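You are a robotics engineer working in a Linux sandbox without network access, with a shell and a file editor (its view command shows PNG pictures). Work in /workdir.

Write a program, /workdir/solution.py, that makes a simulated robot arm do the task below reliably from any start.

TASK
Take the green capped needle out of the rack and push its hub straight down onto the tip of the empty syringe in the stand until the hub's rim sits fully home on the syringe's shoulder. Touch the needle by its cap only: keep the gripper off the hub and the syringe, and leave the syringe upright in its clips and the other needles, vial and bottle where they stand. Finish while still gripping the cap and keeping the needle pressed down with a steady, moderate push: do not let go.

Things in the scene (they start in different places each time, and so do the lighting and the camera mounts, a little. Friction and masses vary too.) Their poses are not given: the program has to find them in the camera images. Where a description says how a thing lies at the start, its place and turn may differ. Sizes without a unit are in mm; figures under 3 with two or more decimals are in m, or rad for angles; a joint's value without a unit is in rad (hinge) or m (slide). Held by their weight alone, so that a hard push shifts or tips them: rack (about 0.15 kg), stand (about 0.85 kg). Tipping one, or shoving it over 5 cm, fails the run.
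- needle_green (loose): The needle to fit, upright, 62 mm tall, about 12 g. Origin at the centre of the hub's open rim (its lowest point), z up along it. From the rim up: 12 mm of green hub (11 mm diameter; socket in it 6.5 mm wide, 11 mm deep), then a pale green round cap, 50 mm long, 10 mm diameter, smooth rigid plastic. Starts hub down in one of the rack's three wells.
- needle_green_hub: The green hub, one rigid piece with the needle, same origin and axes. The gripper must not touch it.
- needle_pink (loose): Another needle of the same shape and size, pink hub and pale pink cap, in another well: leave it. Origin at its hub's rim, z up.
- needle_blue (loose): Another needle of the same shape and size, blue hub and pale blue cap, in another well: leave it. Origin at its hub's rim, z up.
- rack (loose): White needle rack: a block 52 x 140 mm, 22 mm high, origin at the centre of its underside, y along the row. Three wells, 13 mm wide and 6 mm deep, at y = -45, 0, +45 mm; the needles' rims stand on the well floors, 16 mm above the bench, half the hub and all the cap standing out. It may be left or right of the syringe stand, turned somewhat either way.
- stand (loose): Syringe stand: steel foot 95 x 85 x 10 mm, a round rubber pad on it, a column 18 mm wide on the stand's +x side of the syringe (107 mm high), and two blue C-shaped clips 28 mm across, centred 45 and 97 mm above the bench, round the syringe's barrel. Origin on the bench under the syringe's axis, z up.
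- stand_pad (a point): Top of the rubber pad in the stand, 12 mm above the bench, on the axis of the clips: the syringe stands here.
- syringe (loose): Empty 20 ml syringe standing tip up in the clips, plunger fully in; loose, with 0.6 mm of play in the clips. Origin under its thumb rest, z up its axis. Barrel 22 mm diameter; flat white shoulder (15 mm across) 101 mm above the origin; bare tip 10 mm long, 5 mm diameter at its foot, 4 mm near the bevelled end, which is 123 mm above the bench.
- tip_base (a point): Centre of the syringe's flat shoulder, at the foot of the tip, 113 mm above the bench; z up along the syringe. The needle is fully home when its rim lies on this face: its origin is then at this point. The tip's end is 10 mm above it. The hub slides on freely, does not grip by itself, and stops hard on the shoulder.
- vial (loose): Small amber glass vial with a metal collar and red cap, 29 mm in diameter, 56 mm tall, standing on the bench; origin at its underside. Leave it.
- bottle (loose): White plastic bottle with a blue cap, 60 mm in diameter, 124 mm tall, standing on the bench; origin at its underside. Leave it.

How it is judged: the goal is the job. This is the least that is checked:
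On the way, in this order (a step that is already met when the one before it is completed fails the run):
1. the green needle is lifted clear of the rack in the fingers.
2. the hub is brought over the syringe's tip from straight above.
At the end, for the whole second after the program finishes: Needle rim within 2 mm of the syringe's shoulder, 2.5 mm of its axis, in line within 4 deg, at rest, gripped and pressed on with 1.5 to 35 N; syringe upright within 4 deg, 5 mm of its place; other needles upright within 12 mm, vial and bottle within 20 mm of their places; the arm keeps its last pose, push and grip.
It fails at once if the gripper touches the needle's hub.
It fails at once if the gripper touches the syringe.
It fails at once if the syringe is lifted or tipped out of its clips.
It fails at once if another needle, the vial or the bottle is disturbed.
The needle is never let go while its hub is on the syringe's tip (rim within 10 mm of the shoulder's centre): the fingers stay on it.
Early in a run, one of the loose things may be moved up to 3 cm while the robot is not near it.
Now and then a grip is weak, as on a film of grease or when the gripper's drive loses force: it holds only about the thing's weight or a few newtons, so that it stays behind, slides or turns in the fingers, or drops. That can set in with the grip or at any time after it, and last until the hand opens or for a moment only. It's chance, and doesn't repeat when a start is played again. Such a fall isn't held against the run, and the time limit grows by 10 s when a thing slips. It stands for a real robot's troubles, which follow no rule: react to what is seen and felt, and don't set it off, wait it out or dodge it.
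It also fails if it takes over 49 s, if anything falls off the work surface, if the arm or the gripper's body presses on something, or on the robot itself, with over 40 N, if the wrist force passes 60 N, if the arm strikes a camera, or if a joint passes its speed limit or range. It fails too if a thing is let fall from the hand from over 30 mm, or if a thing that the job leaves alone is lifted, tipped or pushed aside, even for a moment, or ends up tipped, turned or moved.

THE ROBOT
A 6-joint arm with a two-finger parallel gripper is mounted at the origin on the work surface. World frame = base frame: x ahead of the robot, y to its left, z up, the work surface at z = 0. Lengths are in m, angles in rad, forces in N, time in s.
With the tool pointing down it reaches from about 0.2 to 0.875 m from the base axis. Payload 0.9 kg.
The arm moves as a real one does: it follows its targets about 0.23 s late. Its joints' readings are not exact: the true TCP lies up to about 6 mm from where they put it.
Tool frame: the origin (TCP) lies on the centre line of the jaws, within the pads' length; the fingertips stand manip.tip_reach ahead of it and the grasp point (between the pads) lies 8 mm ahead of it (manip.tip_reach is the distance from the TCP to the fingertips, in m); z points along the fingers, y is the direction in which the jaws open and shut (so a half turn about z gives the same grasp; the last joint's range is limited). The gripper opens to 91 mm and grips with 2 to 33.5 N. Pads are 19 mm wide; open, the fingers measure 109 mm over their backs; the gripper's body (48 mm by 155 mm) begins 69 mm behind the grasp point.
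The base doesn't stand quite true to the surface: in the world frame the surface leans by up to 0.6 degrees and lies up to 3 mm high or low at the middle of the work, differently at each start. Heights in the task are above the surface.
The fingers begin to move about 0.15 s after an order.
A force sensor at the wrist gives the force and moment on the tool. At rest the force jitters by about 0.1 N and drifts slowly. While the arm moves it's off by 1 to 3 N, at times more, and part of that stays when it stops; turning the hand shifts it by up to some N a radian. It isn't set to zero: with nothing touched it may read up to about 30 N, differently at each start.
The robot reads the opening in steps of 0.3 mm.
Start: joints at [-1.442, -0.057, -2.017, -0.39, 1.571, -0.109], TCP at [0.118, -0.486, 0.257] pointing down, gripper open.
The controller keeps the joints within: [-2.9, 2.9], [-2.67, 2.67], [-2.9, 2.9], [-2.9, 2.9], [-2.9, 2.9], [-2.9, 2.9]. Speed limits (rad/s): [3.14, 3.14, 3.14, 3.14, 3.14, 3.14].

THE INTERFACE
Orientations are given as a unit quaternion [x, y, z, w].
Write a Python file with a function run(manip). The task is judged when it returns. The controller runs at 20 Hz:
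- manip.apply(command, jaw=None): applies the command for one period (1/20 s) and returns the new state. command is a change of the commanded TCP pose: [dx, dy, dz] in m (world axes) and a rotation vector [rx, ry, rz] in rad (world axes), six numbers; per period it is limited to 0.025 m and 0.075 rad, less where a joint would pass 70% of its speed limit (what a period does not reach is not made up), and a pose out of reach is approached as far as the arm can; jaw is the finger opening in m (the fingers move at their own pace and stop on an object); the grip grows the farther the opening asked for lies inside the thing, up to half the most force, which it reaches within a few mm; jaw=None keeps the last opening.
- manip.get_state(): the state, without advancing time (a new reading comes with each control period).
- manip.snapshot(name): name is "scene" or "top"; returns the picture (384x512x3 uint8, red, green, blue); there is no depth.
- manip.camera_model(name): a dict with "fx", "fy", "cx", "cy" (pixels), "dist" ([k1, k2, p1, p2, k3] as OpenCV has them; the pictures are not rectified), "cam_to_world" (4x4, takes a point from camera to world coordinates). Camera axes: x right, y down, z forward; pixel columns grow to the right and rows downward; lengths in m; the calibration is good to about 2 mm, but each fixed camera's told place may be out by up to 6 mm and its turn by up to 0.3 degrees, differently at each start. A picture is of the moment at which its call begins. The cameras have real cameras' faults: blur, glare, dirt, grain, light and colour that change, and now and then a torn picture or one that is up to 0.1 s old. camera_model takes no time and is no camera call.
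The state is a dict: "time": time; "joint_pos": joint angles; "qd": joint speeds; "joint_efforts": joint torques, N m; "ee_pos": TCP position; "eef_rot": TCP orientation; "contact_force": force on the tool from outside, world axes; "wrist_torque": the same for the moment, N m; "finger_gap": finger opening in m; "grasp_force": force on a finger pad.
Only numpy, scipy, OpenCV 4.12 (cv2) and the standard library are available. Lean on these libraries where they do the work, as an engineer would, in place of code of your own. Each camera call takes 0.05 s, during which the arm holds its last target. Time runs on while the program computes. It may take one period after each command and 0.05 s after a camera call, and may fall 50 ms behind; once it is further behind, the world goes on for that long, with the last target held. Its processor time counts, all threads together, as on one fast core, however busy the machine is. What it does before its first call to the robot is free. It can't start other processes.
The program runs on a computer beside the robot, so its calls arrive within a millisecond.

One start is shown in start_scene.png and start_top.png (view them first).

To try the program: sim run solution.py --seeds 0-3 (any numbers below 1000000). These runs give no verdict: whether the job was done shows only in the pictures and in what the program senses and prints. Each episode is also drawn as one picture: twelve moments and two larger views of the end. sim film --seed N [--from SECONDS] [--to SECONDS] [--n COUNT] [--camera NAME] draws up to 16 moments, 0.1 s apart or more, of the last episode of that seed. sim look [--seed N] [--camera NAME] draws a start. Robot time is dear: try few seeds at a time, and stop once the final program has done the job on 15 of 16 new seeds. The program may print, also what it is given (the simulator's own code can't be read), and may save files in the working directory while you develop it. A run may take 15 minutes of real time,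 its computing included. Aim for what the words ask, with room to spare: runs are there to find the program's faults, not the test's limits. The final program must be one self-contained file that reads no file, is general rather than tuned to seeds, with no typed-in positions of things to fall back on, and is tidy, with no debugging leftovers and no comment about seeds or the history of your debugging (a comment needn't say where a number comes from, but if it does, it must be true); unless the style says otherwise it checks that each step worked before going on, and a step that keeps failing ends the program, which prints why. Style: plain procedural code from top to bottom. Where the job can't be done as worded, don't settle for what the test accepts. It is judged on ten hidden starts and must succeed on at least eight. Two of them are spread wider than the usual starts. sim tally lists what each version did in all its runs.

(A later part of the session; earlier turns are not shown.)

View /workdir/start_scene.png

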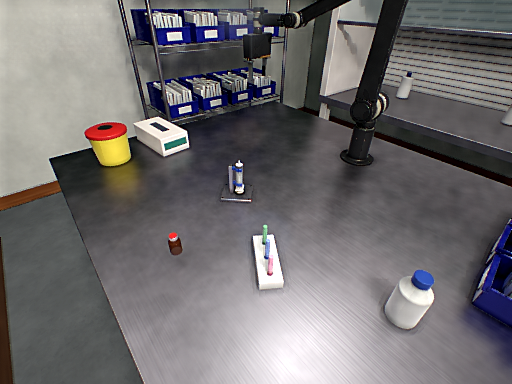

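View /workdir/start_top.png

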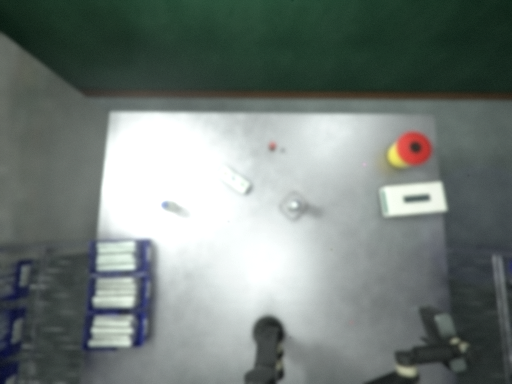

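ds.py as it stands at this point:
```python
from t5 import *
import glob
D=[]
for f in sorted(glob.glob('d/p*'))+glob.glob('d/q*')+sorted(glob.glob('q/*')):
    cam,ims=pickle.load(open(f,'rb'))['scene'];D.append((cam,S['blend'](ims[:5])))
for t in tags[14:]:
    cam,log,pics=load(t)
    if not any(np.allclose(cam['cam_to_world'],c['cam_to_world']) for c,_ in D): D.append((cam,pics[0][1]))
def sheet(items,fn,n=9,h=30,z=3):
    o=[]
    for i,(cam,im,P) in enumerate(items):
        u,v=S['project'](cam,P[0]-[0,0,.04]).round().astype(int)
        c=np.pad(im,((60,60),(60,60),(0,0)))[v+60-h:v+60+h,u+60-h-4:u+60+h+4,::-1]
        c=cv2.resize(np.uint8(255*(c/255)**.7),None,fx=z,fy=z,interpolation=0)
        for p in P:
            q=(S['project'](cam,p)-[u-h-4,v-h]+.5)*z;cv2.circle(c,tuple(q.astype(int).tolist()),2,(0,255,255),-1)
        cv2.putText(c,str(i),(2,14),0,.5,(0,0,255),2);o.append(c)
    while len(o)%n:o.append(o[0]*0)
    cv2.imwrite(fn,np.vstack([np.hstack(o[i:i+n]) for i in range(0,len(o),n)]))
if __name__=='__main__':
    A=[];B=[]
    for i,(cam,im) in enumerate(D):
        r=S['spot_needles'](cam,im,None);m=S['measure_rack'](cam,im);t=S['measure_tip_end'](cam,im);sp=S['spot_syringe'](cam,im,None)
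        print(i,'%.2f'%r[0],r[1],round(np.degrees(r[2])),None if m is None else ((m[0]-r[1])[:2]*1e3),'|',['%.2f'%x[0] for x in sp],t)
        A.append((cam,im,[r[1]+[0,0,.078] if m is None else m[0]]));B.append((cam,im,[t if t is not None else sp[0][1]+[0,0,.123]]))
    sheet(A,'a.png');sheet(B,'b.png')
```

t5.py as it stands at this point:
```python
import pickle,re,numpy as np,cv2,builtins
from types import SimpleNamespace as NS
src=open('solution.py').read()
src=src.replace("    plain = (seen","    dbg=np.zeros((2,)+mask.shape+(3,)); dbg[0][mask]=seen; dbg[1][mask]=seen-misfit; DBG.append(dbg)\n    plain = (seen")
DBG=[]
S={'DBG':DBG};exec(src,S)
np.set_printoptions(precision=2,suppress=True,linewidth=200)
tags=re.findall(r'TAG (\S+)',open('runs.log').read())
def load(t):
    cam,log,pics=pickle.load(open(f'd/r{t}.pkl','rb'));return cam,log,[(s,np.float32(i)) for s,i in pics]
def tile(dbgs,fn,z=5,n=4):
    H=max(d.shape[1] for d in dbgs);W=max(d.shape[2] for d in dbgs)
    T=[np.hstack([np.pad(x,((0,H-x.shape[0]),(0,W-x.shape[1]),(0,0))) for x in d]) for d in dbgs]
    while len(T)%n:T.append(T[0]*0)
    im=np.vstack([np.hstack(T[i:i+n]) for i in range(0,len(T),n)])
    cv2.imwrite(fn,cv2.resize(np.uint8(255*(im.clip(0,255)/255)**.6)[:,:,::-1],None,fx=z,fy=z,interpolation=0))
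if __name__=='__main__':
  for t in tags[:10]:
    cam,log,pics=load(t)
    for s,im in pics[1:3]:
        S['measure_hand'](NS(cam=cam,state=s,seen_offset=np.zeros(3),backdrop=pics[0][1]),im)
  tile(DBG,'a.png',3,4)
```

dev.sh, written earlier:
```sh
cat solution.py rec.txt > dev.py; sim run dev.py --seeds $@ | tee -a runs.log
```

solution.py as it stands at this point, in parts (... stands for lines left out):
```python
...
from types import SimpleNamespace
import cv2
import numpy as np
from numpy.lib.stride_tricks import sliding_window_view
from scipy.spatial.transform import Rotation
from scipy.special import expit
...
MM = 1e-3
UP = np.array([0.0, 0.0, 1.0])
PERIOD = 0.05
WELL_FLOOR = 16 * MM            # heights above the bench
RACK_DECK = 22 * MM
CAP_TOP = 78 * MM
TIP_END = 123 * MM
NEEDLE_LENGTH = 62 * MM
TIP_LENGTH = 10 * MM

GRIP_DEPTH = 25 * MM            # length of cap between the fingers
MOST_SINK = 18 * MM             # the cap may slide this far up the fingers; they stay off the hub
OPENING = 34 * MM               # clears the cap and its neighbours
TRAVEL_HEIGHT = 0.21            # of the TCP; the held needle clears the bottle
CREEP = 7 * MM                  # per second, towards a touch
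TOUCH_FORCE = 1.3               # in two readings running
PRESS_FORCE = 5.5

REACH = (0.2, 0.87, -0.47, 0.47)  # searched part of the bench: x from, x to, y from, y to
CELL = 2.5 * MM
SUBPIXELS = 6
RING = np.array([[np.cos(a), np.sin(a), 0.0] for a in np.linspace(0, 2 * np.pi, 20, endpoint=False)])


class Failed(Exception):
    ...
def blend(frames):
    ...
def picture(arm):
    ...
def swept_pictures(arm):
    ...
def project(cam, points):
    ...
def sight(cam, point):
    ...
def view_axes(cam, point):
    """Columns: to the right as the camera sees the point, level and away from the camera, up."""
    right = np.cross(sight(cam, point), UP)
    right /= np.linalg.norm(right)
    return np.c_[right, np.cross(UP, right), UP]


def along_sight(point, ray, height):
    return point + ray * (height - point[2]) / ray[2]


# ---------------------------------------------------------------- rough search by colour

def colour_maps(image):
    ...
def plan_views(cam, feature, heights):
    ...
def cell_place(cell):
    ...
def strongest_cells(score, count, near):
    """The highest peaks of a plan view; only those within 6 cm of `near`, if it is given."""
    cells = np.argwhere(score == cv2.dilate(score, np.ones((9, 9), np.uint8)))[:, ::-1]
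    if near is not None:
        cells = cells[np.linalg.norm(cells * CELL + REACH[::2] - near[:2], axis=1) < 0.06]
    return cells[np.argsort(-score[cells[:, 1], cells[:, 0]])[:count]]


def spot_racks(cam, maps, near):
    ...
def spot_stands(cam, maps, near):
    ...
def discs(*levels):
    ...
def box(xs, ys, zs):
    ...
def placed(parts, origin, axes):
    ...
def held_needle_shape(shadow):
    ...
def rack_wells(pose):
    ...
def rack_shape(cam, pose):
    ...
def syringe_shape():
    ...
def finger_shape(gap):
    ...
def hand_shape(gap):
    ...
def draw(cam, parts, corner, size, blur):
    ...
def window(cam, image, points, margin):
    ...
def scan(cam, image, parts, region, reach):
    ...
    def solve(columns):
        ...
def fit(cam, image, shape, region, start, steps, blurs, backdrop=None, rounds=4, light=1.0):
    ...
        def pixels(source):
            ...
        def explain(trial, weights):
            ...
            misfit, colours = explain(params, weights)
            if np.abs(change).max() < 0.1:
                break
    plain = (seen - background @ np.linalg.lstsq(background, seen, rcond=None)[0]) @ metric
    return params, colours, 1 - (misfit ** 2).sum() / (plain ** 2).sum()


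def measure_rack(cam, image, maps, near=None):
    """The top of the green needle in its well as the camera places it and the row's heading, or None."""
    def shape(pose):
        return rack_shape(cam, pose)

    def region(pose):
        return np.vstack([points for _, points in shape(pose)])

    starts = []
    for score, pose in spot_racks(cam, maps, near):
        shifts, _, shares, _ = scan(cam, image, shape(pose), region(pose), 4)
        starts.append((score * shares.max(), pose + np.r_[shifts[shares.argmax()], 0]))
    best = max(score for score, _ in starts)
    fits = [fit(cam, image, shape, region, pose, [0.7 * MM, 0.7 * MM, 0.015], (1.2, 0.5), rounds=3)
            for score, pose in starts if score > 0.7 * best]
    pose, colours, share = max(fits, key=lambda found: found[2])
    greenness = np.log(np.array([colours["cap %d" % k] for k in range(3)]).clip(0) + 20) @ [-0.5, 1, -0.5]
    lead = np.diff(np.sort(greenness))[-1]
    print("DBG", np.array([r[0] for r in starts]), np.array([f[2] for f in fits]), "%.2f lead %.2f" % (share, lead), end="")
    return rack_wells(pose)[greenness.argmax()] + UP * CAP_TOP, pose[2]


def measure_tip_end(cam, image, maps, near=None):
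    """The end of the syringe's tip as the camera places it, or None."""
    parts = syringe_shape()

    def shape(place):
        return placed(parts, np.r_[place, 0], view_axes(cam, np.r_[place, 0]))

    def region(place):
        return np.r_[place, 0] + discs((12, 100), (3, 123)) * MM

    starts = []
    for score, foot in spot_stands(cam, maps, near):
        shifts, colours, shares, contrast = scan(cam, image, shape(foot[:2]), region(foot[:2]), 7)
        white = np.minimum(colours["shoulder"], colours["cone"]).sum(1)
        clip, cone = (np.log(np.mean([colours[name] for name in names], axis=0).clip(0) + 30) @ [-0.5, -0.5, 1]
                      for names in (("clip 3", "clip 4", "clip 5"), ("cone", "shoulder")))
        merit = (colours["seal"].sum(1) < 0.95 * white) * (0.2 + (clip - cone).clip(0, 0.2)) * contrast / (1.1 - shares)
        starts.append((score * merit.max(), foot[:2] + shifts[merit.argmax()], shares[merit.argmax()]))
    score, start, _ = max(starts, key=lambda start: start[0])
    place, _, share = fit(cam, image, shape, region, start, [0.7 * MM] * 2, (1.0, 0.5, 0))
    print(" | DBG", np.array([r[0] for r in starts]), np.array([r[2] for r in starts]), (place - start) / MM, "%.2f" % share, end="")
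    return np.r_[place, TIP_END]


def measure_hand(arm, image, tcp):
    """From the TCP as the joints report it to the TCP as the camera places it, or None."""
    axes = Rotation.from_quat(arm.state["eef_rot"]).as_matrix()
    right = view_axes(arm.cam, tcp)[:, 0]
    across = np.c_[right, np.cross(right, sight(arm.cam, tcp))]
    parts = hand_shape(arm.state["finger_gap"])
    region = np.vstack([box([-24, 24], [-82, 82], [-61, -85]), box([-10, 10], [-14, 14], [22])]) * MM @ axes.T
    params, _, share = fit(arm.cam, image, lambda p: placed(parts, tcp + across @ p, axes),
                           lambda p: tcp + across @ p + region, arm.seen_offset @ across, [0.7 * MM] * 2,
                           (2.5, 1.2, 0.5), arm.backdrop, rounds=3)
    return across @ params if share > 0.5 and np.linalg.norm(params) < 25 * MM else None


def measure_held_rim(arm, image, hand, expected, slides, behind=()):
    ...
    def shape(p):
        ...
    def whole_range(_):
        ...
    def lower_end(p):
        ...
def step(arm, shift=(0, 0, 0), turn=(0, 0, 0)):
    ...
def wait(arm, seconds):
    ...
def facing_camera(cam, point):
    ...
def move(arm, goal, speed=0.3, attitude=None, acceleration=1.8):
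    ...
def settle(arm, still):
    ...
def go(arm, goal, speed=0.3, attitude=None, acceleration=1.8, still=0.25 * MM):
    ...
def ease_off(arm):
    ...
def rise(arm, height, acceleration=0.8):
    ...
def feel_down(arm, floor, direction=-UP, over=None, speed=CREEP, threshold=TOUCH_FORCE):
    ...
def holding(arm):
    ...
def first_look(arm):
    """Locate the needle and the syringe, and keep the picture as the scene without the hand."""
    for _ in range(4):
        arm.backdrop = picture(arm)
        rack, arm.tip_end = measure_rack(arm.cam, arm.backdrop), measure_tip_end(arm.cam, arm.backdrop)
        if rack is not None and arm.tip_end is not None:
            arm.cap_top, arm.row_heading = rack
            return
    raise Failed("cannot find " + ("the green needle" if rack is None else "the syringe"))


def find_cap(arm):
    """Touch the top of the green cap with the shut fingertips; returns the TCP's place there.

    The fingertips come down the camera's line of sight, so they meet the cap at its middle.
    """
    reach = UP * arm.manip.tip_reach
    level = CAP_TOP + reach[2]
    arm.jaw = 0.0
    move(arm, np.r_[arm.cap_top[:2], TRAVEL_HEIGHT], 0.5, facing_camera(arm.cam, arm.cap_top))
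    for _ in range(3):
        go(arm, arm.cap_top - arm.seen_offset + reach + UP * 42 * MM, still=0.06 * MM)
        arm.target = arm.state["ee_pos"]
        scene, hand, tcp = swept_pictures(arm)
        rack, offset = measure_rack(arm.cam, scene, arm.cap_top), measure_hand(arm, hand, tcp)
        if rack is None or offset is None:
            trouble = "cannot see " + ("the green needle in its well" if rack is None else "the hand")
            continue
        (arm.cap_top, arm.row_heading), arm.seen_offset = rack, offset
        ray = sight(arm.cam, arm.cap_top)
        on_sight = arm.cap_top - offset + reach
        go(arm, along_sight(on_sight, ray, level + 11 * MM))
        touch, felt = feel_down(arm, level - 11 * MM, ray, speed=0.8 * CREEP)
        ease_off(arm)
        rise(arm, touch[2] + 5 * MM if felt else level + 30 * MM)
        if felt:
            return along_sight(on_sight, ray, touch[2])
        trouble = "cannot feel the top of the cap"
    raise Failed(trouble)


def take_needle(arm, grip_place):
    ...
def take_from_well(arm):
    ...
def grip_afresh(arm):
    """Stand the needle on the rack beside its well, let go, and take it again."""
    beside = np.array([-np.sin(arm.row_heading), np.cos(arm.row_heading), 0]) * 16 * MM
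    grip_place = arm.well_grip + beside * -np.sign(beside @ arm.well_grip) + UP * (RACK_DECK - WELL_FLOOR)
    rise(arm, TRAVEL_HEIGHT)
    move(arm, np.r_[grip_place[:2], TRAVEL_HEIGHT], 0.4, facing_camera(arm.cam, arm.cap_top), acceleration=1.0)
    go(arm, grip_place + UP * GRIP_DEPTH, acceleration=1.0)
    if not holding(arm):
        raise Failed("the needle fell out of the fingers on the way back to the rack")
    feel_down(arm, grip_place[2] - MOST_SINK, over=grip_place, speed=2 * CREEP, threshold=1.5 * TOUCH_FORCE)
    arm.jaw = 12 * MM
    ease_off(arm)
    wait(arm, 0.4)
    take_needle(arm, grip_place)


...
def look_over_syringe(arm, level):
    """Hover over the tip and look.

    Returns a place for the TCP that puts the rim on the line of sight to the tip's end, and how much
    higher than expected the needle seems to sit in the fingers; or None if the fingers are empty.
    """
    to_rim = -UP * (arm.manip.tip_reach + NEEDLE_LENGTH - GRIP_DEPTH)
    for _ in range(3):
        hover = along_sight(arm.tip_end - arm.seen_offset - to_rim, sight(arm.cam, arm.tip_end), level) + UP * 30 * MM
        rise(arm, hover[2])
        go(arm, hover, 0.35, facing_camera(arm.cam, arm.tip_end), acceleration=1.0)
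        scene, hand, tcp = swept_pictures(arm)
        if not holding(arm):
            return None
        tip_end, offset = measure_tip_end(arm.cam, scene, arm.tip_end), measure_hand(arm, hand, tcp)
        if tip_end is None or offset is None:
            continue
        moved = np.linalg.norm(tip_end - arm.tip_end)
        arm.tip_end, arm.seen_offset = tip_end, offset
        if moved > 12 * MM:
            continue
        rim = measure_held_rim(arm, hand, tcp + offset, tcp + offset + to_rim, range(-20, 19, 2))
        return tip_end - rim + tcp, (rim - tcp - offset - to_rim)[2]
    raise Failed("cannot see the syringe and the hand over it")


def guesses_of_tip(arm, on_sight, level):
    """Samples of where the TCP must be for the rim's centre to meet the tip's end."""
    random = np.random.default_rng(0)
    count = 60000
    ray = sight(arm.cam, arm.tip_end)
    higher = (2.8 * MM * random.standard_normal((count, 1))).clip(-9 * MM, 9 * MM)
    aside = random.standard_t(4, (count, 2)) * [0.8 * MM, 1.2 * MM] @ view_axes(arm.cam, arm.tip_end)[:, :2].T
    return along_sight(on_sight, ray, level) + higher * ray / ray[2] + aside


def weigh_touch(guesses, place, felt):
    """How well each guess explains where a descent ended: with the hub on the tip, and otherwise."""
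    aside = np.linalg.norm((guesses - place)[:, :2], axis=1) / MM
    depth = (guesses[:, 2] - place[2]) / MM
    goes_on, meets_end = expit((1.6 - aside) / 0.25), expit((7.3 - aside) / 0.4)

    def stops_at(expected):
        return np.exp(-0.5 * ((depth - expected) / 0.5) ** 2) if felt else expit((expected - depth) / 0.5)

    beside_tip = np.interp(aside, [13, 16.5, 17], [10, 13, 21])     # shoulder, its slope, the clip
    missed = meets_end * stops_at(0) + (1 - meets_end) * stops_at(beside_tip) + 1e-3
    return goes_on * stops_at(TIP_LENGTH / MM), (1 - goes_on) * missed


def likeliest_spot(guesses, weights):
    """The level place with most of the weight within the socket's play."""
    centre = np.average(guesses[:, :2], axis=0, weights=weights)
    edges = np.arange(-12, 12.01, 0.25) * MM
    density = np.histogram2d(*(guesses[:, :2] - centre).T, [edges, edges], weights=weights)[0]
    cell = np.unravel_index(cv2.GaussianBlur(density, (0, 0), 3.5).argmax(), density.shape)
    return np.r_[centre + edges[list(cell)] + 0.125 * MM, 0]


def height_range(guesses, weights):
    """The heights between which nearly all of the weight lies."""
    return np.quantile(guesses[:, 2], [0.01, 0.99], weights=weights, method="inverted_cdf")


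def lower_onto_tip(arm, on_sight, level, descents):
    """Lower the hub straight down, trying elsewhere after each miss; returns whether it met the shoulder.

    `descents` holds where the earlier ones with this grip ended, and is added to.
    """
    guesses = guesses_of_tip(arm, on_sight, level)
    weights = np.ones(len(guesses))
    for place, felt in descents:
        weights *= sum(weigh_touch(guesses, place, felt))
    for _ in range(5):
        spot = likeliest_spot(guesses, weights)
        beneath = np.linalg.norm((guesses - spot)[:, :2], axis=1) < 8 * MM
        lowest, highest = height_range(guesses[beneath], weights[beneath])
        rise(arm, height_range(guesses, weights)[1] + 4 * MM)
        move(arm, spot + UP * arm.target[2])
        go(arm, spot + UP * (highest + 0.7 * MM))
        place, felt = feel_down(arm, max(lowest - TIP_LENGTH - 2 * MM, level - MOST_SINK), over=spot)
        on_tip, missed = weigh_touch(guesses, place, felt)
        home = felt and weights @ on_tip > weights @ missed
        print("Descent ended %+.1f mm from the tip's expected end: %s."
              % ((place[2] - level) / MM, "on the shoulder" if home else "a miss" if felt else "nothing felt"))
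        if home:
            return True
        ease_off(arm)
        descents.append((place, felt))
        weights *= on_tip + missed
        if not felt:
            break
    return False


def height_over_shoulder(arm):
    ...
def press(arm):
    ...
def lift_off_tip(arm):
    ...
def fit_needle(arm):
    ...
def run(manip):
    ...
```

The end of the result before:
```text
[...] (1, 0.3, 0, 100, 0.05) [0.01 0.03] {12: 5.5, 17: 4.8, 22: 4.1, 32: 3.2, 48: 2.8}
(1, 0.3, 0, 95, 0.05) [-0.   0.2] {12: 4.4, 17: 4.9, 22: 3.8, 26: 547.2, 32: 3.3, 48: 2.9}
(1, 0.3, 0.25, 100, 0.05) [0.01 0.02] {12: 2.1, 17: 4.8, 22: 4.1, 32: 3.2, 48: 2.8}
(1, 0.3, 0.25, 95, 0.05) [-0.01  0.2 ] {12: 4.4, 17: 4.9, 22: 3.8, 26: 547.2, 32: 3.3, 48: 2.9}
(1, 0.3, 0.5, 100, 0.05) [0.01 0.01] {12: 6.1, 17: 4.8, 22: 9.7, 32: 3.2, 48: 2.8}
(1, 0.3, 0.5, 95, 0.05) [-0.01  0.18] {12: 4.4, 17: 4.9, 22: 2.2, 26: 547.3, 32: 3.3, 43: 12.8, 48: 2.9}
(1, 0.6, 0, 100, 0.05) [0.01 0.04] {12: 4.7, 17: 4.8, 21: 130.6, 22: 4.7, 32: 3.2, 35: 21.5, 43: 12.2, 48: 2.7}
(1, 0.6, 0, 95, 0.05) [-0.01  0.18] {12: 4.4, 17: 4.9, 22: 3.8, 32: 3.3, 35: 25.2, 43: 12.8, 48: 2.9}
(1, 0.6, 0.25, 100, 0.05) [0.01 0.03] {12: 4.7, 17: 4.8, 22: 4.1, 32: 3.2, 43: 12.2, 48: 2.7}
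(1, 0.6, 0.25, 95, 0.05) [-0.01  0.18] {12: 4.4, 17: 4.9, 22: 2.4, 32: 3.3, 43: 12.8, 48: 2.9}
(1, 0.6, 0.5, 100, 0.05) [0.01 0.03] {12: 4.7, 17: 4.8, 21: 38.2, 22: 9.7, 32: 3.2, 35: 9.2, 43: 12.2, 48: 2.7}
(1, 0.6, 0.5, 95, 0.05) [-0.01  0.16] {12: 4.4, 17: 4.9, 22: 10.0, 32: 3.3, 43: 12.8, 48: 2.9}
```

```bash
cd /workdir; python3 - <<'E'
s=open('solution.py').read()
def sub(a,b):
    global s
    assert s.count(a)==1,a
    s=s.replace(a,b)
def between(a,b,new):
    global s
    i=s.index(a);j=s.index(b,i) if b else len(s)
    s=s[:i]+new+s[j:]
between("def scan(","def fit(",'''def scan(cam, image, parts, region, reach, blur, phase=(0, 0)):
    """Slide a shape over the picture by up to `reach` whole pixels each way, plus `phase`.

    Returns, for every position, the level shift of the shape, its colours and the share explained.
    """
    corner, size, mask, background = window(cam, image, region, 2)
    names, layers = draw(cam, parts, corner - phase, size, blur)
    basis = np.c_[layers[mask][:, :-1], background * layers[mask][:, -1:]]
    patch = cv2.getRectSubPix(image, np.add(size, 2 * reach).tolist(), corner + np.subtract(size, 1) / 2)
    patches = sliding_window_view(cv2.GaussianBlur(patch, (0, 0), blur), mask.shape, (0, 1))
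    seen = patches[..., mask].reshape(-1, len(basis)).T

    def solve(columns):
        colours = np.linalg.solve(columns.T @ columns + 1e-3 * np.eye(columns.shape[1]), columns.T @ seen)
        return colours.reshape(len(colours), -1, 3), ((seen - columns @ colours) ** 2).sum(0).reshape(-1, 3).sum(1)

    (colours, misfit), (_, plain) = solve(basis), solve(background)
    middle = region.mean(0)
    per_metre = (project(cam, middle + np.eye(2, 3) * MM) - project(cam, middle)) / MM
    pixels = np.argwhere(np.ones(patches.shape[:2]))[:, ::-1] - reach + phase
    return pixels @ np.linalg.inv(per_metre), dict(zip(names, colours)), 1 - misfit / (plain + 1)


''')
between("def measure_rack","def measure_hand",'''def hue(colour, direction):
    return np.log(colour.clip(0) + 30) @ direction


def measure_rack(cam, image, last=None):
    """The rack's pose and the top of the green needle in it as the camera places them, or None."""
    def shape(pose):
        return rack_shape(cam, pose)

    def region(pose):
        return np.vstack([points for _, points in shape(pose)])

    spots = spot_racks(cam, colour_maps(image), last)
    if last is not None:
        spots = [(spots[0][0], last)] + spots[:3]
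    starts = []
    for score, pose in spots:
        shifts, _, shares = scan(cam, image, shape(pose), region(pose), 4, 0.7)
        starts.append((score * shares.max(), pose + np.r_[shifts[shares.argmax()], 0]))
    starts.sort(key=lambda start: -start[0])
    fits = [fit(cam, image, shape, region, pose, [0.7 * MM, 0.7 * MM, 0.015], (1.2, 0.5), rounds=3)
            for score, pose in starts[:2] if score >= 0.7 * starts[0][0] and score > 0]
    pose, colours, share = max(fits, key=lambda found: found[2], default=(None, None, 0))
    if share < 0.45:
        return None
    greenness = hue(np.array([colours["cap %d" % k] for k in range(3)]), [-0.5, 1, -0.5])
    if np.diff(np.sort(greenness))[-1] < 0.05:
        return None
    return pose, rack_wells(pose)[greenness.argmax()] + UP * CAP_TOP


def measure_tip_end(cam, image, last=None):
    """The end of the syringe's tip as the camera places it, or None.

    The best match has a dark seal under a light shoulder and, unless glare hides it, a blue clip.
    """
    parts = syringe_shape()

    def shape(place):
        return placed(parts, np.r_[place, 0], view_axes(cam, np.r_[place, 0]))

    def region(place):
        return np.r_[place, 0] + discs((12, 100), (11, 110), (3, 123)) * MM

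    spots = spot_stands(cam, colour_maps(image), last)
    likely = [(score, foot[:2]) for score, foot in spots if score >= 0.6 * spots[0][0]]
    if last is not None:
        likely = [(spots[0][0], last[:2])] + likely[:2]
    starts = []
    for score, place in likely:
        for phase in ((0, 0), (0.5, 0), (0, 0.5), (0.5, 0.5)):
            shifts, colours, shares = scan(cam, image, shape(place), region(place), 7, 0.3, phase)
            white = np.array([colours["shoulder"], colours["cone"]])
            clip = np.mean([colours["clip %d" % k] for k in (3, 4, 5)], axis=0)
            bluer = hue(clip, [-0.5, -0.5, 1]) - hue(white.mean(0), [-0.5, -0.5, 1])
            dark_seal = colours["seal"].sum(1) < 0.95 * white.sum(2).min(0)
            merit = score * dark_seal * (0.2 + bluer.clip(0, 0.2)) / (1.05 - shares)
            starts.append((merit.max(), place + shifts[merit.argmax()]))
    _, start = max(starts, key=lambda found: found[0])
    place, _, share = fit(cam, image, shape, region, start, [0.6 * MM] * 2, (0.4, 0))
    return np.r_[place, TIP_END] if share > 0.35 else None


''')
sub("within 6 cm of","within 9 cm of");sub("< 0.06]","< 0.09]")
sub("arm.cap_top, arm.row_heading = rack","arm.rack_pose, arm.cap_top = rack")
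sub("measure_rack(arm.cam, scene, arm.cap_top)","measure_rack(arm.cam, scene, arm.rack_pose)")
sub("(arm.cap_top, arm.row_heading), arm","(arm.rack_pose, arm.cap_top), arm")
sub("np.array([-np.sin(arm.row_heading), np.cos(arm.row_heading), 0])","np.array([-np.sin(arm.rack_pose[2]), np.cos(arm.rack_pose[2]), 0])")
sub("if share > 0.5 and np.linalg","if share > HS and np.linalg")
sub("    return across @ params if","    print('hand %.2f' % share, params / MM, end=' ')\n    return across @ params if")
s=s.replace("MM = 1e-3\n","MM = 1e-3\nHS=0\n")
open('solution.py','w').write(s)
E
cat > t19.py <<'E'
from ds import *
import time
from scipy.spatial.transform import Rotation
OLD=pickle.load(open('old.pkl','rb'));A=[];B=[];out=[]
for i,(cam,im) in enumerate(D):
    t0=time.process_time();m=S['measure_rack'](cam,im);t=S['measure_tip_end'](cam,im);o=OLD[i]
    out.append('%d:%s/%.1f/%.1fs'%(i,'new' if o[0] is None else '%.1f'%(np.linalg.norm(m[1]-o[0][0])*1e3),np.linalg.norm(t-o[1])*1e3,time.process_time()-t0))
    A.append((cam,im,[m[1]]));B.append((cam,im,[t]))
print(*out);sheet(A,'a.png');sheet(B,'b.png')
for tg in tags:
    cam,log,pics=load(tg)
    if not log: continue
    b=pics[0][1];m=S['measure_rack'](cam,b);t=S['measure_tip_end'](cam,b);print(tg,end=' ')
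    for k in (1,2):
        s,im=pics[k];st=np.float32(s.get('still',im))
        arm=NS(cam=cam,state=s,seen_offset=np.zeros(3),backdrop=b);S['measure_hand'](arm,im,s['ee_pos'])
        for off in (0,.02):
            print(((S['measure_rack'](cam,st,m[0]+[off,-off,0])[1]-m[1]) if k==1 else S['measure_tip_end'](cam,st,t+[off,off,0])-t)[:2]*1e3,end=' ')
    print()
E
export OMP_NUM_THREADS=1 OPENBLAS_NUM_THREADS=1; python3 t19.py
```

View /workdir/a.png

View /workdir/b.png

```text
0:0.5/0.0/0.4s 1:0.1/0.1/0.5s 2:0.2/0.1/0.5s 3:0.1/0.2/0.4s 4:0.1/0.1/0.4s 5:0.2/0.1/0.4s 6:0.1/0.2/0.3s 7:0.0/0.1/0.6s 8:0.0/0.1/0.7s 9:0.0/1.8/0.5s 10:0.0/0.0/0.4s 11:0.2/0.0/0.4s 12:new/0.0/0.6s 13:0.4/0.2/0.5s 14:0.1/0.2/0.5s 15:0.1/0.3/0.6s 16:0.9/0.1/0.6s 17:0.0/4.4/0.4s 18:0.0/0.1/0.4s 19:0.3/0.0/0.6s 20:0.0/0.9/0.4s 21:0.1/0.2/0.4s 22:0.1/2.7/0.4s 23:0.5/0.2/0.5s 24:0.0/0.1/0.5s 25:0.1/0.1/0.4s 26:0.0/0.4/1.0s 27:0.1/0.2/0.5s 28:0.7/524.9/0.4s 29:0.3/0.0/0.3s 30:0.1/1.1/0.4s 31:0.1/0.1/0.5s 32:0.1/0.3/0.4s 33:0.1/0.0/0.4s 34:0.5/0.1/0.4s 35:8.6/0.1/0.4s 36:0.2/0.0/0.4s 37:0.1/13.8/0.4s 38:0.1/0.1/0.4s 39:0.1/0.0/0.3s 40:0.0/0.1/0.4s 41:0.2/1.1/0.4s 42:22.9/0.0/0.4s 43:0.2/0.2/0.4s 44:0.1/0.1/0.5s 45:0.1/0.0/0.3s 46:0.2/0.1/0.4s 47:0.1/0.1/0.4s 48:0.0/1.3/0.4s 49:new/0.2/0.5s
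92044_474 hand 0.94 [-3.37  6.65] [-0.04  0.11] [-0.05  0.11] hand 0.65 [0.49 5.56] [-0.02 -0.04] [-0.02 -0.04] 
92724_455 hand 0.88 [-0.49 -5.18] [-0.25 -0.76] [-0.21 -0.65] hand 0.91 [-3.99 -3.83] [-0.02  0.02] [0.07 0.06] 
93873_505 hand 0.89 [ 0.21 -1.9 ] [0.09 0.16] [0.09 0.16] hand 0.86 [ 2.01 -6.44] [-0.05  0.05] [-0.05  0.05] 
93367_449 hand 0.89 [-0.33 -0.06] [0.09 0.23] [0.09 0.19] hand 0.84 [-1.42  0.68] [-0.04 -0.04] [0.2  0.24] 
93953_259 hand 0.96 [-1.4   3.82] [0.11 0.17] [0.11 0.17] hand 0.88 [-0.05  2.8 ] [-0.16 -0.09] [-0.13 -0.14] 
92677_490 hand 0.66 [-3.47  4.72] [ 0.21 -0.16] [0.59 0.27] hand 0.85 [-4.63 -0.39] [0.16 0.02] [0.16 0.02] 
92579_476 hand 0.95 [-3.05 -0.14] [ 0.07 -0.06] [ 0.07 -0.06] hand 0.83 [-4.08  0.41] [-0.02  0.07] [ 0.03 -0.04] 
91224_473 hand 0.93 [2.92 0.68] [0.05 0.17] [0.  0.1] hand 0.75 [-1.26  1.54] [0.04 0.01] [0.04 0.01] 
95537_504 hand 0.91 [-1.67 -4.86] [-0.3  -0.01] [-0.29 -0.02] hand 0.97 [-4.05 -1.31] [-0.39 -0.42] [-0.39 -0.42] 
93129_436 hand 0.73 [ 3.37 -0.57] [ 0.04 -0.12] [ 0.04 -0.12] hand 0.86 [0.19 0.32] [-0.11  0.07] [-0.11  0.07] 
93953_541 hand 0.97 [-1.48  3.85] [0.12 0.15] [0.12 0.15] hand 0.89 [-0.21  1.51] [-0.14 -0.13] [-0.15 -0.13] 
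92677_540 hand 0.72 [-3.46  4.57] [ 0.16 -0.31] [0.66 0.28] hand 0.89 [-4.46 -0.4 ] [-0.04 -0.05] [-0.04 -0.05] 
92579_577 hand 0.96 [-2.96 -0.04] [ 0.06 -0.04] [ 0.06 -0.04] hand 0.87 [-4.08  0.4 ] [-0.04 -0.07] [-0.04 -0.07] 
91224_544 hand 0.95 [2.93 0.59] [0.05 0.09] [0.06 0.24] hand 0.73 [-1.18  1.29] [0.06 0.03] [0.06 0.03] 
92704_372 hand 0.96 [-0.27 -0.18] [ 0.02 -0.  ] [ 0.02 -0.  ] hand 0.73 [ 0.89 -1.3 ] [-0.04  0.08] [0.08 0.21] 
91306_376 hand 0.97 [-2.16  3.36] [ 0.01 -0.04] [ 0.01 -0.04] hand 0.91 [-1.67  0.79] [0.66 4.84] [0.66 4.84] 
92335_441 hand 0.97 [ 0.88 -2.48] [0.14 0.23] [0.07 0.27] hand 0.93 [-0.74 -3.83] [-0.04 -0.04] [-0.04 -0.04] 
94756_278 hand 0.86 [2.95 2.21] [-0.15 -0.12] [-0.13 -0.08] hand 0.96 [-0.75  1.37] [-0.1   0.08] [-0.11  0.08] 
93673_901 hand 0.91 [ 1.57 -4.54] [0.26 0.48] [0.26 0.48] hand 0.93 [-0.14 -1.81] [0.1  0.14] [0.08 0.08] 
92139_562 hand 0.96 [-2.58 -0.41] [-0.13  0.03] [-0.11  0.05] hand 0.85 [ 2.54 -4.5 ] [1.25 1.23] [1.25 1.23]
```

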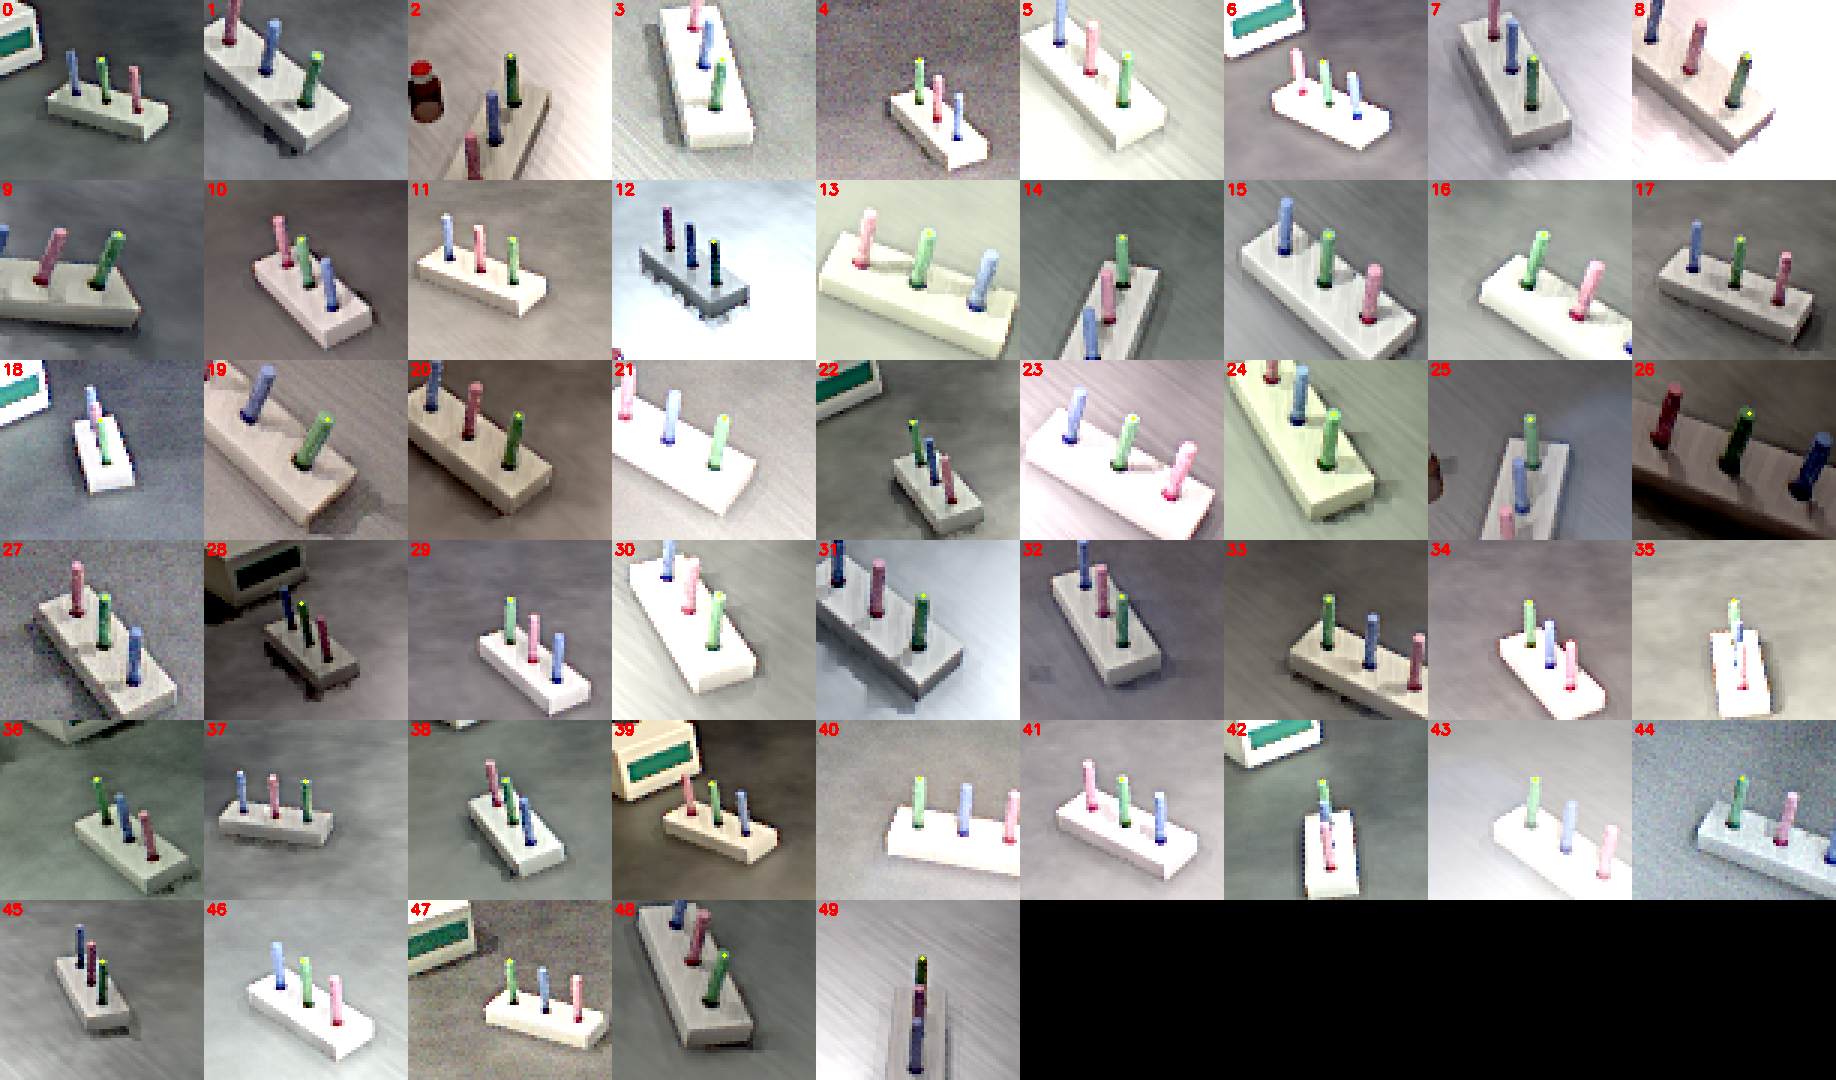

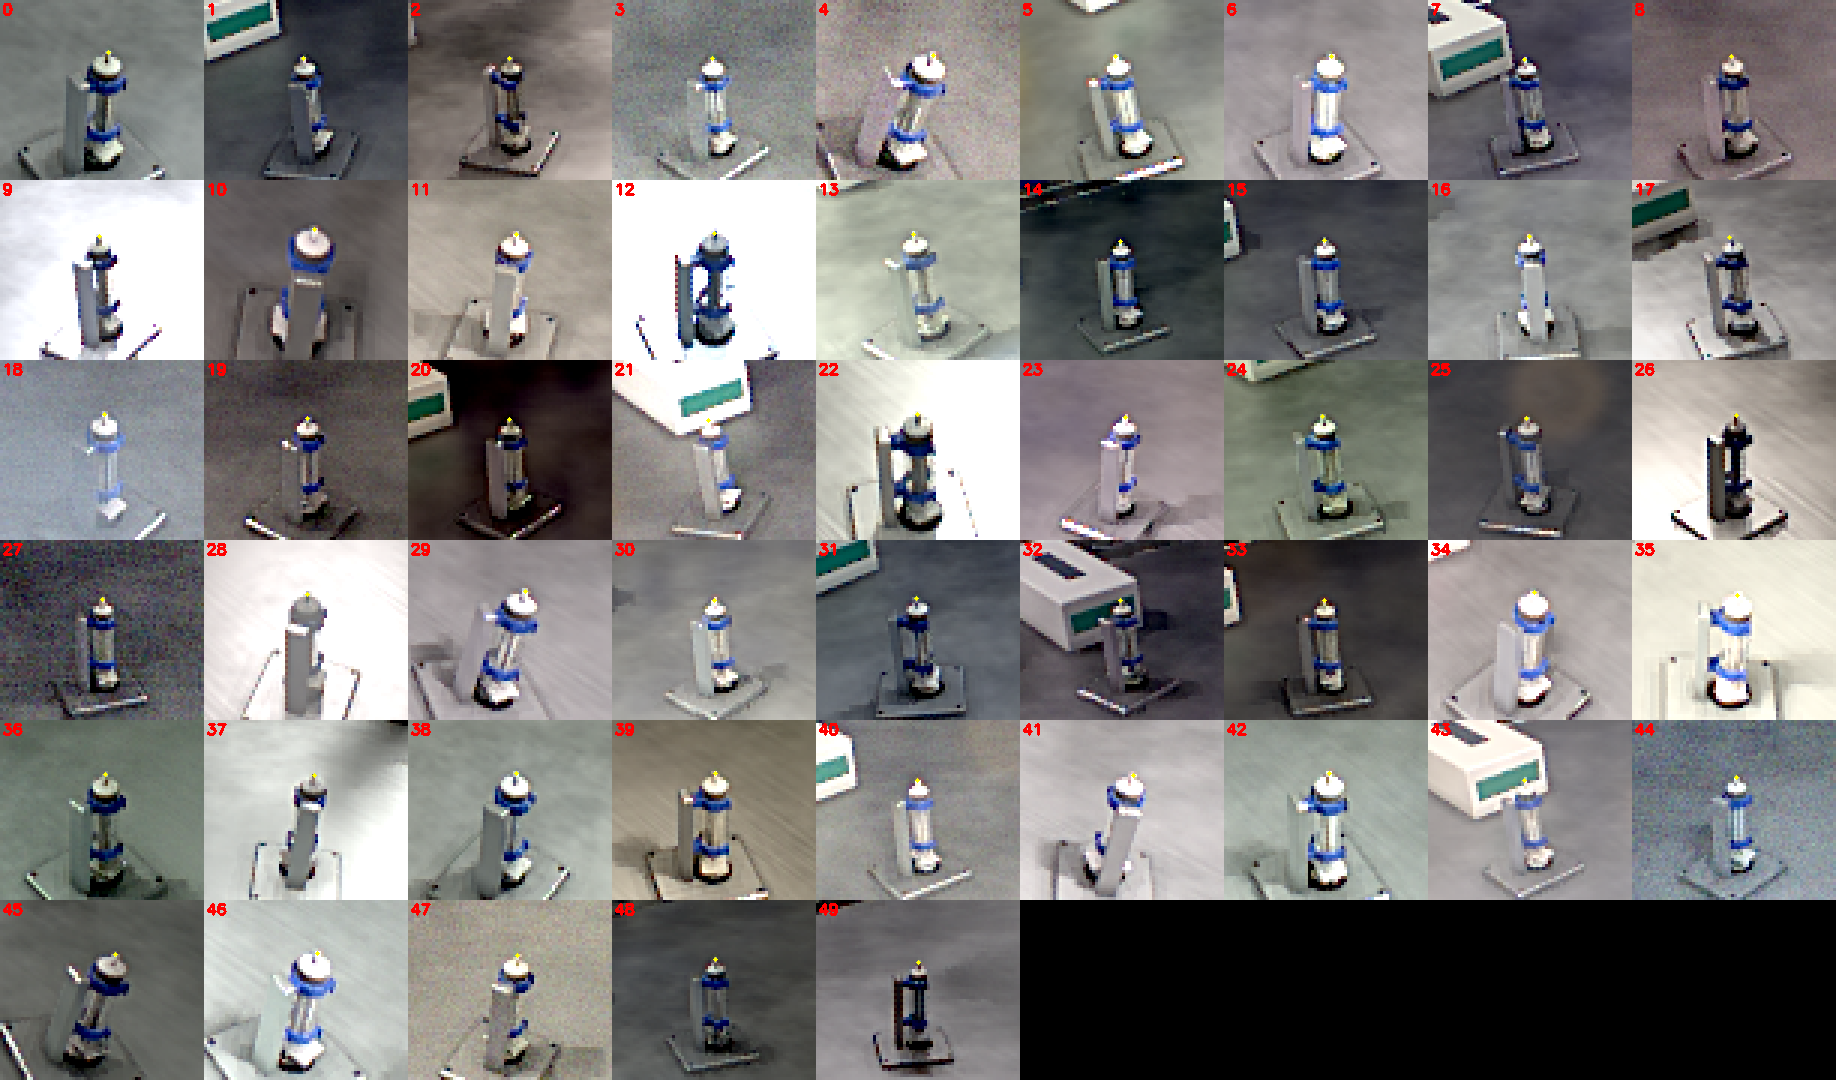

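```bash
cd /workdir; cat > t20.py <<'E'
from ds import *
import v11
OLD=pickle.load(open('old.pkl','rb'));MM=1e-3
cam,log,pics=load('91306_376');st=np.float32(pics[2][0]['still'])
print('old hover-first',(v11.measure_tip_end(cam,st)-OLD[2][1])*1e3)
placed,va,discs=S['placed'],S['view_axes'],S['discs'];T=[]
for nm,cam,im,g in [('11h',cam,st,OLD[2][1])]+[(i,*D[i],OLD[i][1]) for i in (2,17,48,9,30,22,20,49,26)]:
    ax=va(cam,g);parts=S['syringe_shape']()
    shape=lambda p:placed(parts,np.r_[p,0],ax)
    reg=lambda p:np.r_[g[:2],0]+discs((13,98),(12,112),(3,126))*MM
    print(nm,np.array([1-S['fit'](cam,im,shape,reg,g[:2]+ax[:2,1]*d*MM,[MM]*2,(0,),rounds=0)[2] for d in range(-7,8)]), ((S['measure_tip_end'](cam,im)-g)@ax*1e3)[:2])
    if nm in('11h',17):
        for d in(0,-4.6,4.6):S['fit'](cam,im,shape,reg,g[:2]+ax[:2,1]*d*MM,[MM]*2,(0,),rounds=0);T.append(DBG[-1])
tile(T,'b.png',14,3)
E
python3 t20.py
```

View /workdir/b.png

```text
old hover-first [-0.16  0.2   0.  ]
11h [0.5  0.48 0.49 0.48 0.47 0.46 0.43 0.43 0.43 0.46 0.5  0.55 0.58 0.62 0.67] [ 1.93 -4.79]
2 [0.47 0.46 0.45 0.43 0.41 0.39 0.37 0.36 0.36 0.39 0.43 0.48 0.52 0.56 0.61] [ 0.03 -0.11]
17 [0.49 0.44 0.4  0.37 0.37 0.37 0.36 0.35 0.33 0.33 0.31 0.3  0.29 0.3  0.34] [0.48 4.38]
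48 [0.37 0.32 0.26 0.23 0.22 0.22 0.2  0.19 0.18 0.19 0.19 0.21 0.24 0.28 0.32] [0.33 1.28]
9 [0.36 0.35 0.34 0.33 0.3  0.26 0.22 0.22 0.24 0.27 0.33 0.36 0.38 0.42 0.47] [-0.31 -1.74]
30 [0.47 0.45 0.39 0.33 0.29 0.25 0.22 0.21 0.22 0.25 0.3  0.35 0.41 0.44 0.47] [-0.05 -1.06]
22 [0.56 0.55 0.54 0.54 0.53 0.52 0.54 0.55 0.55 0.54 0.54 0.54 0.55 0.57 0.61] [1.87 1.93]
20 [0.5  0.43 0.37 0.33 0.3  0.27 0.26 0.26 0.27 0.29 0.33 0.37 0.42 0.46 0.48] [-0.17 -0.86]
49 [0.29 0.26 0.25 0.26 0.27 0.28 0.28 0.28 0.27 0.29 0.31 0.32 0.36 0.4  0.44] [ 0.13 -0.21]
26 [0.28 0.27 0.25 0.22 0.19 0.18 0.17 0.16 0.17 0.18 0.2  0.24 0.29 0.33 0.37] [-0.   -0.43]
```

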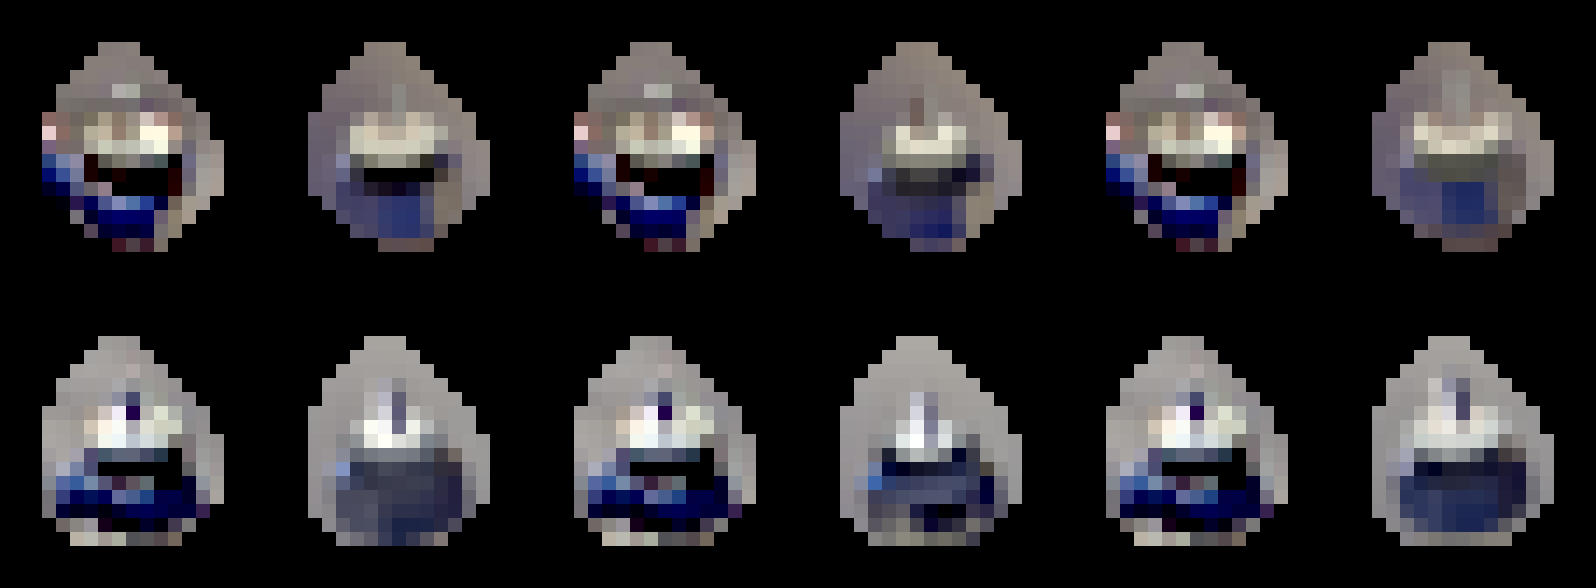

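```bash
cd /workdir; python3 - <<'E'
s=open('solution.py').read()
def sub(a,b):
    global s
    assert s.count(a)==1,a
    s=s.replace(a,b)
sub("HS=0\n","");sub("share > HS","share > 0.4");sub("    print('hand %.2f' % share, params / MM, end=' ')\n","")
sub("""        moved = np.linalg.norm(tip_end - arm.tip_end)
        arm.tip_end, arm.seen_offset = tip_end, offset
        if moved > 12 * MM:
""","""        arm.tip_doubt, arm.tip_end, arm.seen_offset = arm.tip_end - tip_end, tip_end, offset
        if np.linalg.norm(arm.tip_doubt) > 12 * MM:
""")
sub('''"""Samples of where the TCP must be for the rim's centre to meet the tip's end."""''','''"""Samples of where the TCP must be for the rim's centre to meet the tip's end.

    Some of them follow the previous sighting of the tip, in case the latest is the poorer one.
    """''')
sub("standard_t(4, (count, 2)) * [0.8 * MM, 1.2 * MM]","standard_t(4, (count, 2)) * [0.8 * MM, 1.6 * MM]")
sub("    return along_sight(on_sight, ray, level) + higher","    aside[:count // 3] += arm.tip_doubt\n    return along_sight(on_sight, ray, level) + higher")
sub("    for _ in range(5):\n        spot","    for _ in range(8):\n        spot")
open('solution.py','w').write(s)
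E
cat > t21.py <<'E'
from t5 import *
cam,_,_=load(tags[0]);MM=1e-3
tip=np.array([.55,-.15,.123]);ax=S['view_axes'](cam,tip);ray=S['sight'](cam,tip)
arm=NS(cam=cam,tip_end=tip,tip_doubt=np.zeros(3));G=S['guesses_of_tip'](arm,tip,.123)
for e in [(0,0),(0,2),(2,0),(0,-3),(2,2),(0,4.8),(2,-4.8),(3.5,0),(0,7)]:
  r=[]
  for dz in(-5,-2,0,3,5):
    T=S['along_sight'](tip,ray,.123+dz*MM)+ax[:,:2]@e*MM;w=np.ones(len(G))
    for n in range(1,25):
        p=S['likeliest_spot'](G,w);d=np.linalg.norm((p-T)[:2])/MM
        p[2]=T[2]-(9.75 if d<1.7 else 0 if d<7.5 else np.interp(d,[13,16.5,17],[9.75,13,21]))*MM
        felt=p[2]>.105;p[2]=max(p[2],.105)
        a,b=S['weigh_touch'](G,p,felt)
        if felt and w@a>w@b:break
        w=w*(a+b)
    r.append(str(n)+('' if d<1.7 else '!'))
  print(e,r)
E
python3 t21.py; awk 'length>120' solution.py; grep -n 'DBG\|row_heading' solution.py
```

```text
(0, 0) ['2', '2', '1', '2', '2']
(0, 2) ['2', '3', '3', '3', '2']
(2, 0) ['5', '5', '5', '6', '5']
(0, -3) ['3', '1', '2', '2', '3']
(2, 2) ['8', '10', '9', '6', '6']
(0, 4.8) ['7', '1!', '7!', '3!', '3']
(2, -4.8) ['5', '9!', '7!', '7', '11!']
(3.5, 0) ['5', '12', '11', '6', '5']
(0, 7) ['3', '1!', '2!', '4!', '3!']
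```

```bash
cd /workdir; python3 - <<'E'
s=open('solution.py').read()
def sub(a,b):
    global s
    assert s.count(a)==1,a
    s=s.replace(a,b)
def between(a,b,new):
    global s
    i=s.index(a);j=s.index(b,i) if b else len(s)
    s=s[:i]+new+s[j:]
sub("[0.8 * MM, 1.6 * MM]","[0.9 * MM, 1.4 * MM]")
sub("def lower_onto_tip",'''def tip_is_in_socket(arm):
    """Nudge the hub both ways just above the shoulder: only a tip inside it blocks both."""
    landing = arm.state["ee_pos"]
    across = view_axes(arm.cam, arm.tip_end)[:, 0]
    ease_off(arm)
    go(arm, landing + UP * 2 * MM)
    for way in (across, -across):
        blocked = 0
        while blocked < 2:
            push = step(arm, way * 0.7 * CREEP * PERIOD)["contact_force"] - arm.rest_force
            blocked = blocked + 1 if push @ way < -1.0 else 0
            if (arm.target - landing) @ way > 7 * MM:
                return False
        step(arm, way * ((landing - arm.target) @ way))
    settle(arm, 0.25 * MM)
    return feel_down(arm, landing[2] - 2 * MM)[1]


def lower_onto_tip''')
sub("""        weights *= sum(weigh_touch(guesses, place, felt))
""","""        on_tip, missed = weigh_touch(guesses, place, felt)
        weights *= missed + 0.02 * on_tip
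""")
sub("""        home = felt and weights @ on_tip > weights @ missed
""","""        chance = felt * (weights @ on_tip) / (weights @ (on_tip + missed))
        home = chance > SURE or (chance > 0.1 and tip_is_in_socket(arm))
""")
sub("weights *= on_tip + missed","weights *= missed + 0.02 * on_tip")
sub("PRESS_FORCE = 5.5\n","PRESS_FORCE = 5.5\nSURE = 0.95                     # a landing less likely than this to be on the tip is checked by feel\n")
open('solution.py','w').write(s)
t=open('t21.py').read()
t=t.replace("        if felt and w@a>w@b:break\n        w=w*(a+b)","        ch=felt*(w@a)/(w@(a+b))\n        if ch>.95 or (ch>.1 and d<1.7):break\n        w=w*(b+.02*a)").replace("'!'))","'!')+'(%.2f)'%ch)")
open('t21.py','w').write(t)
E
python3 t21.py; WEAK="None; SURE=2" sh dev.sh 101 104;  WEAK="None; SURE=2" sh dev.sh 104
```

```text
(0, 0) ['2(0.99)', '2(0.99)', '1(0.97)', '2(0.99)', '2(0.99)']
(0, 2) ['3(0.98)', '3(0.94)', '3(0.91)', '3(1.00)', '2(1.00)']
(2, 0) ['5(0.97)', '5(0.98)', '5(0.97)', '6(0.98)', '5(0.97)']
(0, -3) ['3(1.00)', '1(0.84)', '2(0.95)', '2(0.97)', '3(0.99)']
(2, 2) ['7(0.92)', '7(0.87)', '8(0.72)', '7(0.94)', '5(0.99)']
(0, 4.8) ['9(0.81)', '2(0.66)', '11(0.97)', '7(0.90)', '3(0.99)']
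(2, -4.8) ['6(0.99)', '10(0.95)', '7(0.95)', '8(0.94)', '12(0.90)']
(3.5, 0) ['5(0.97)', '11(0.67)', '5(0.97)', '11(0.69)', '5(0.97)']
(0, 7) ['3(0.80)', '3(0.59)', '2!(0.95)', '4!(0.98)', '3!(0.99)']
seed 104: ran (30.97 s, 0.78 s of it while the program computed)
  peaks (forces smoothed over 0.04 s; joint_speed as a share of its limit): {'wrist_N': 7.52, 'joint_speed': 0.25}
    Descent ended -11.3 mm from the tip's expected end: a miss.
    Descent ended -11.3 mm from the tip's expected end: on the shoulder.
    The needle is home: 7.7 N down, 2.0 N sideways.
    TAG 95003_554
1 run
usage: sim [-h] {run,look,film,tally} ...
sim: error: unrecognized arguments: 104
```

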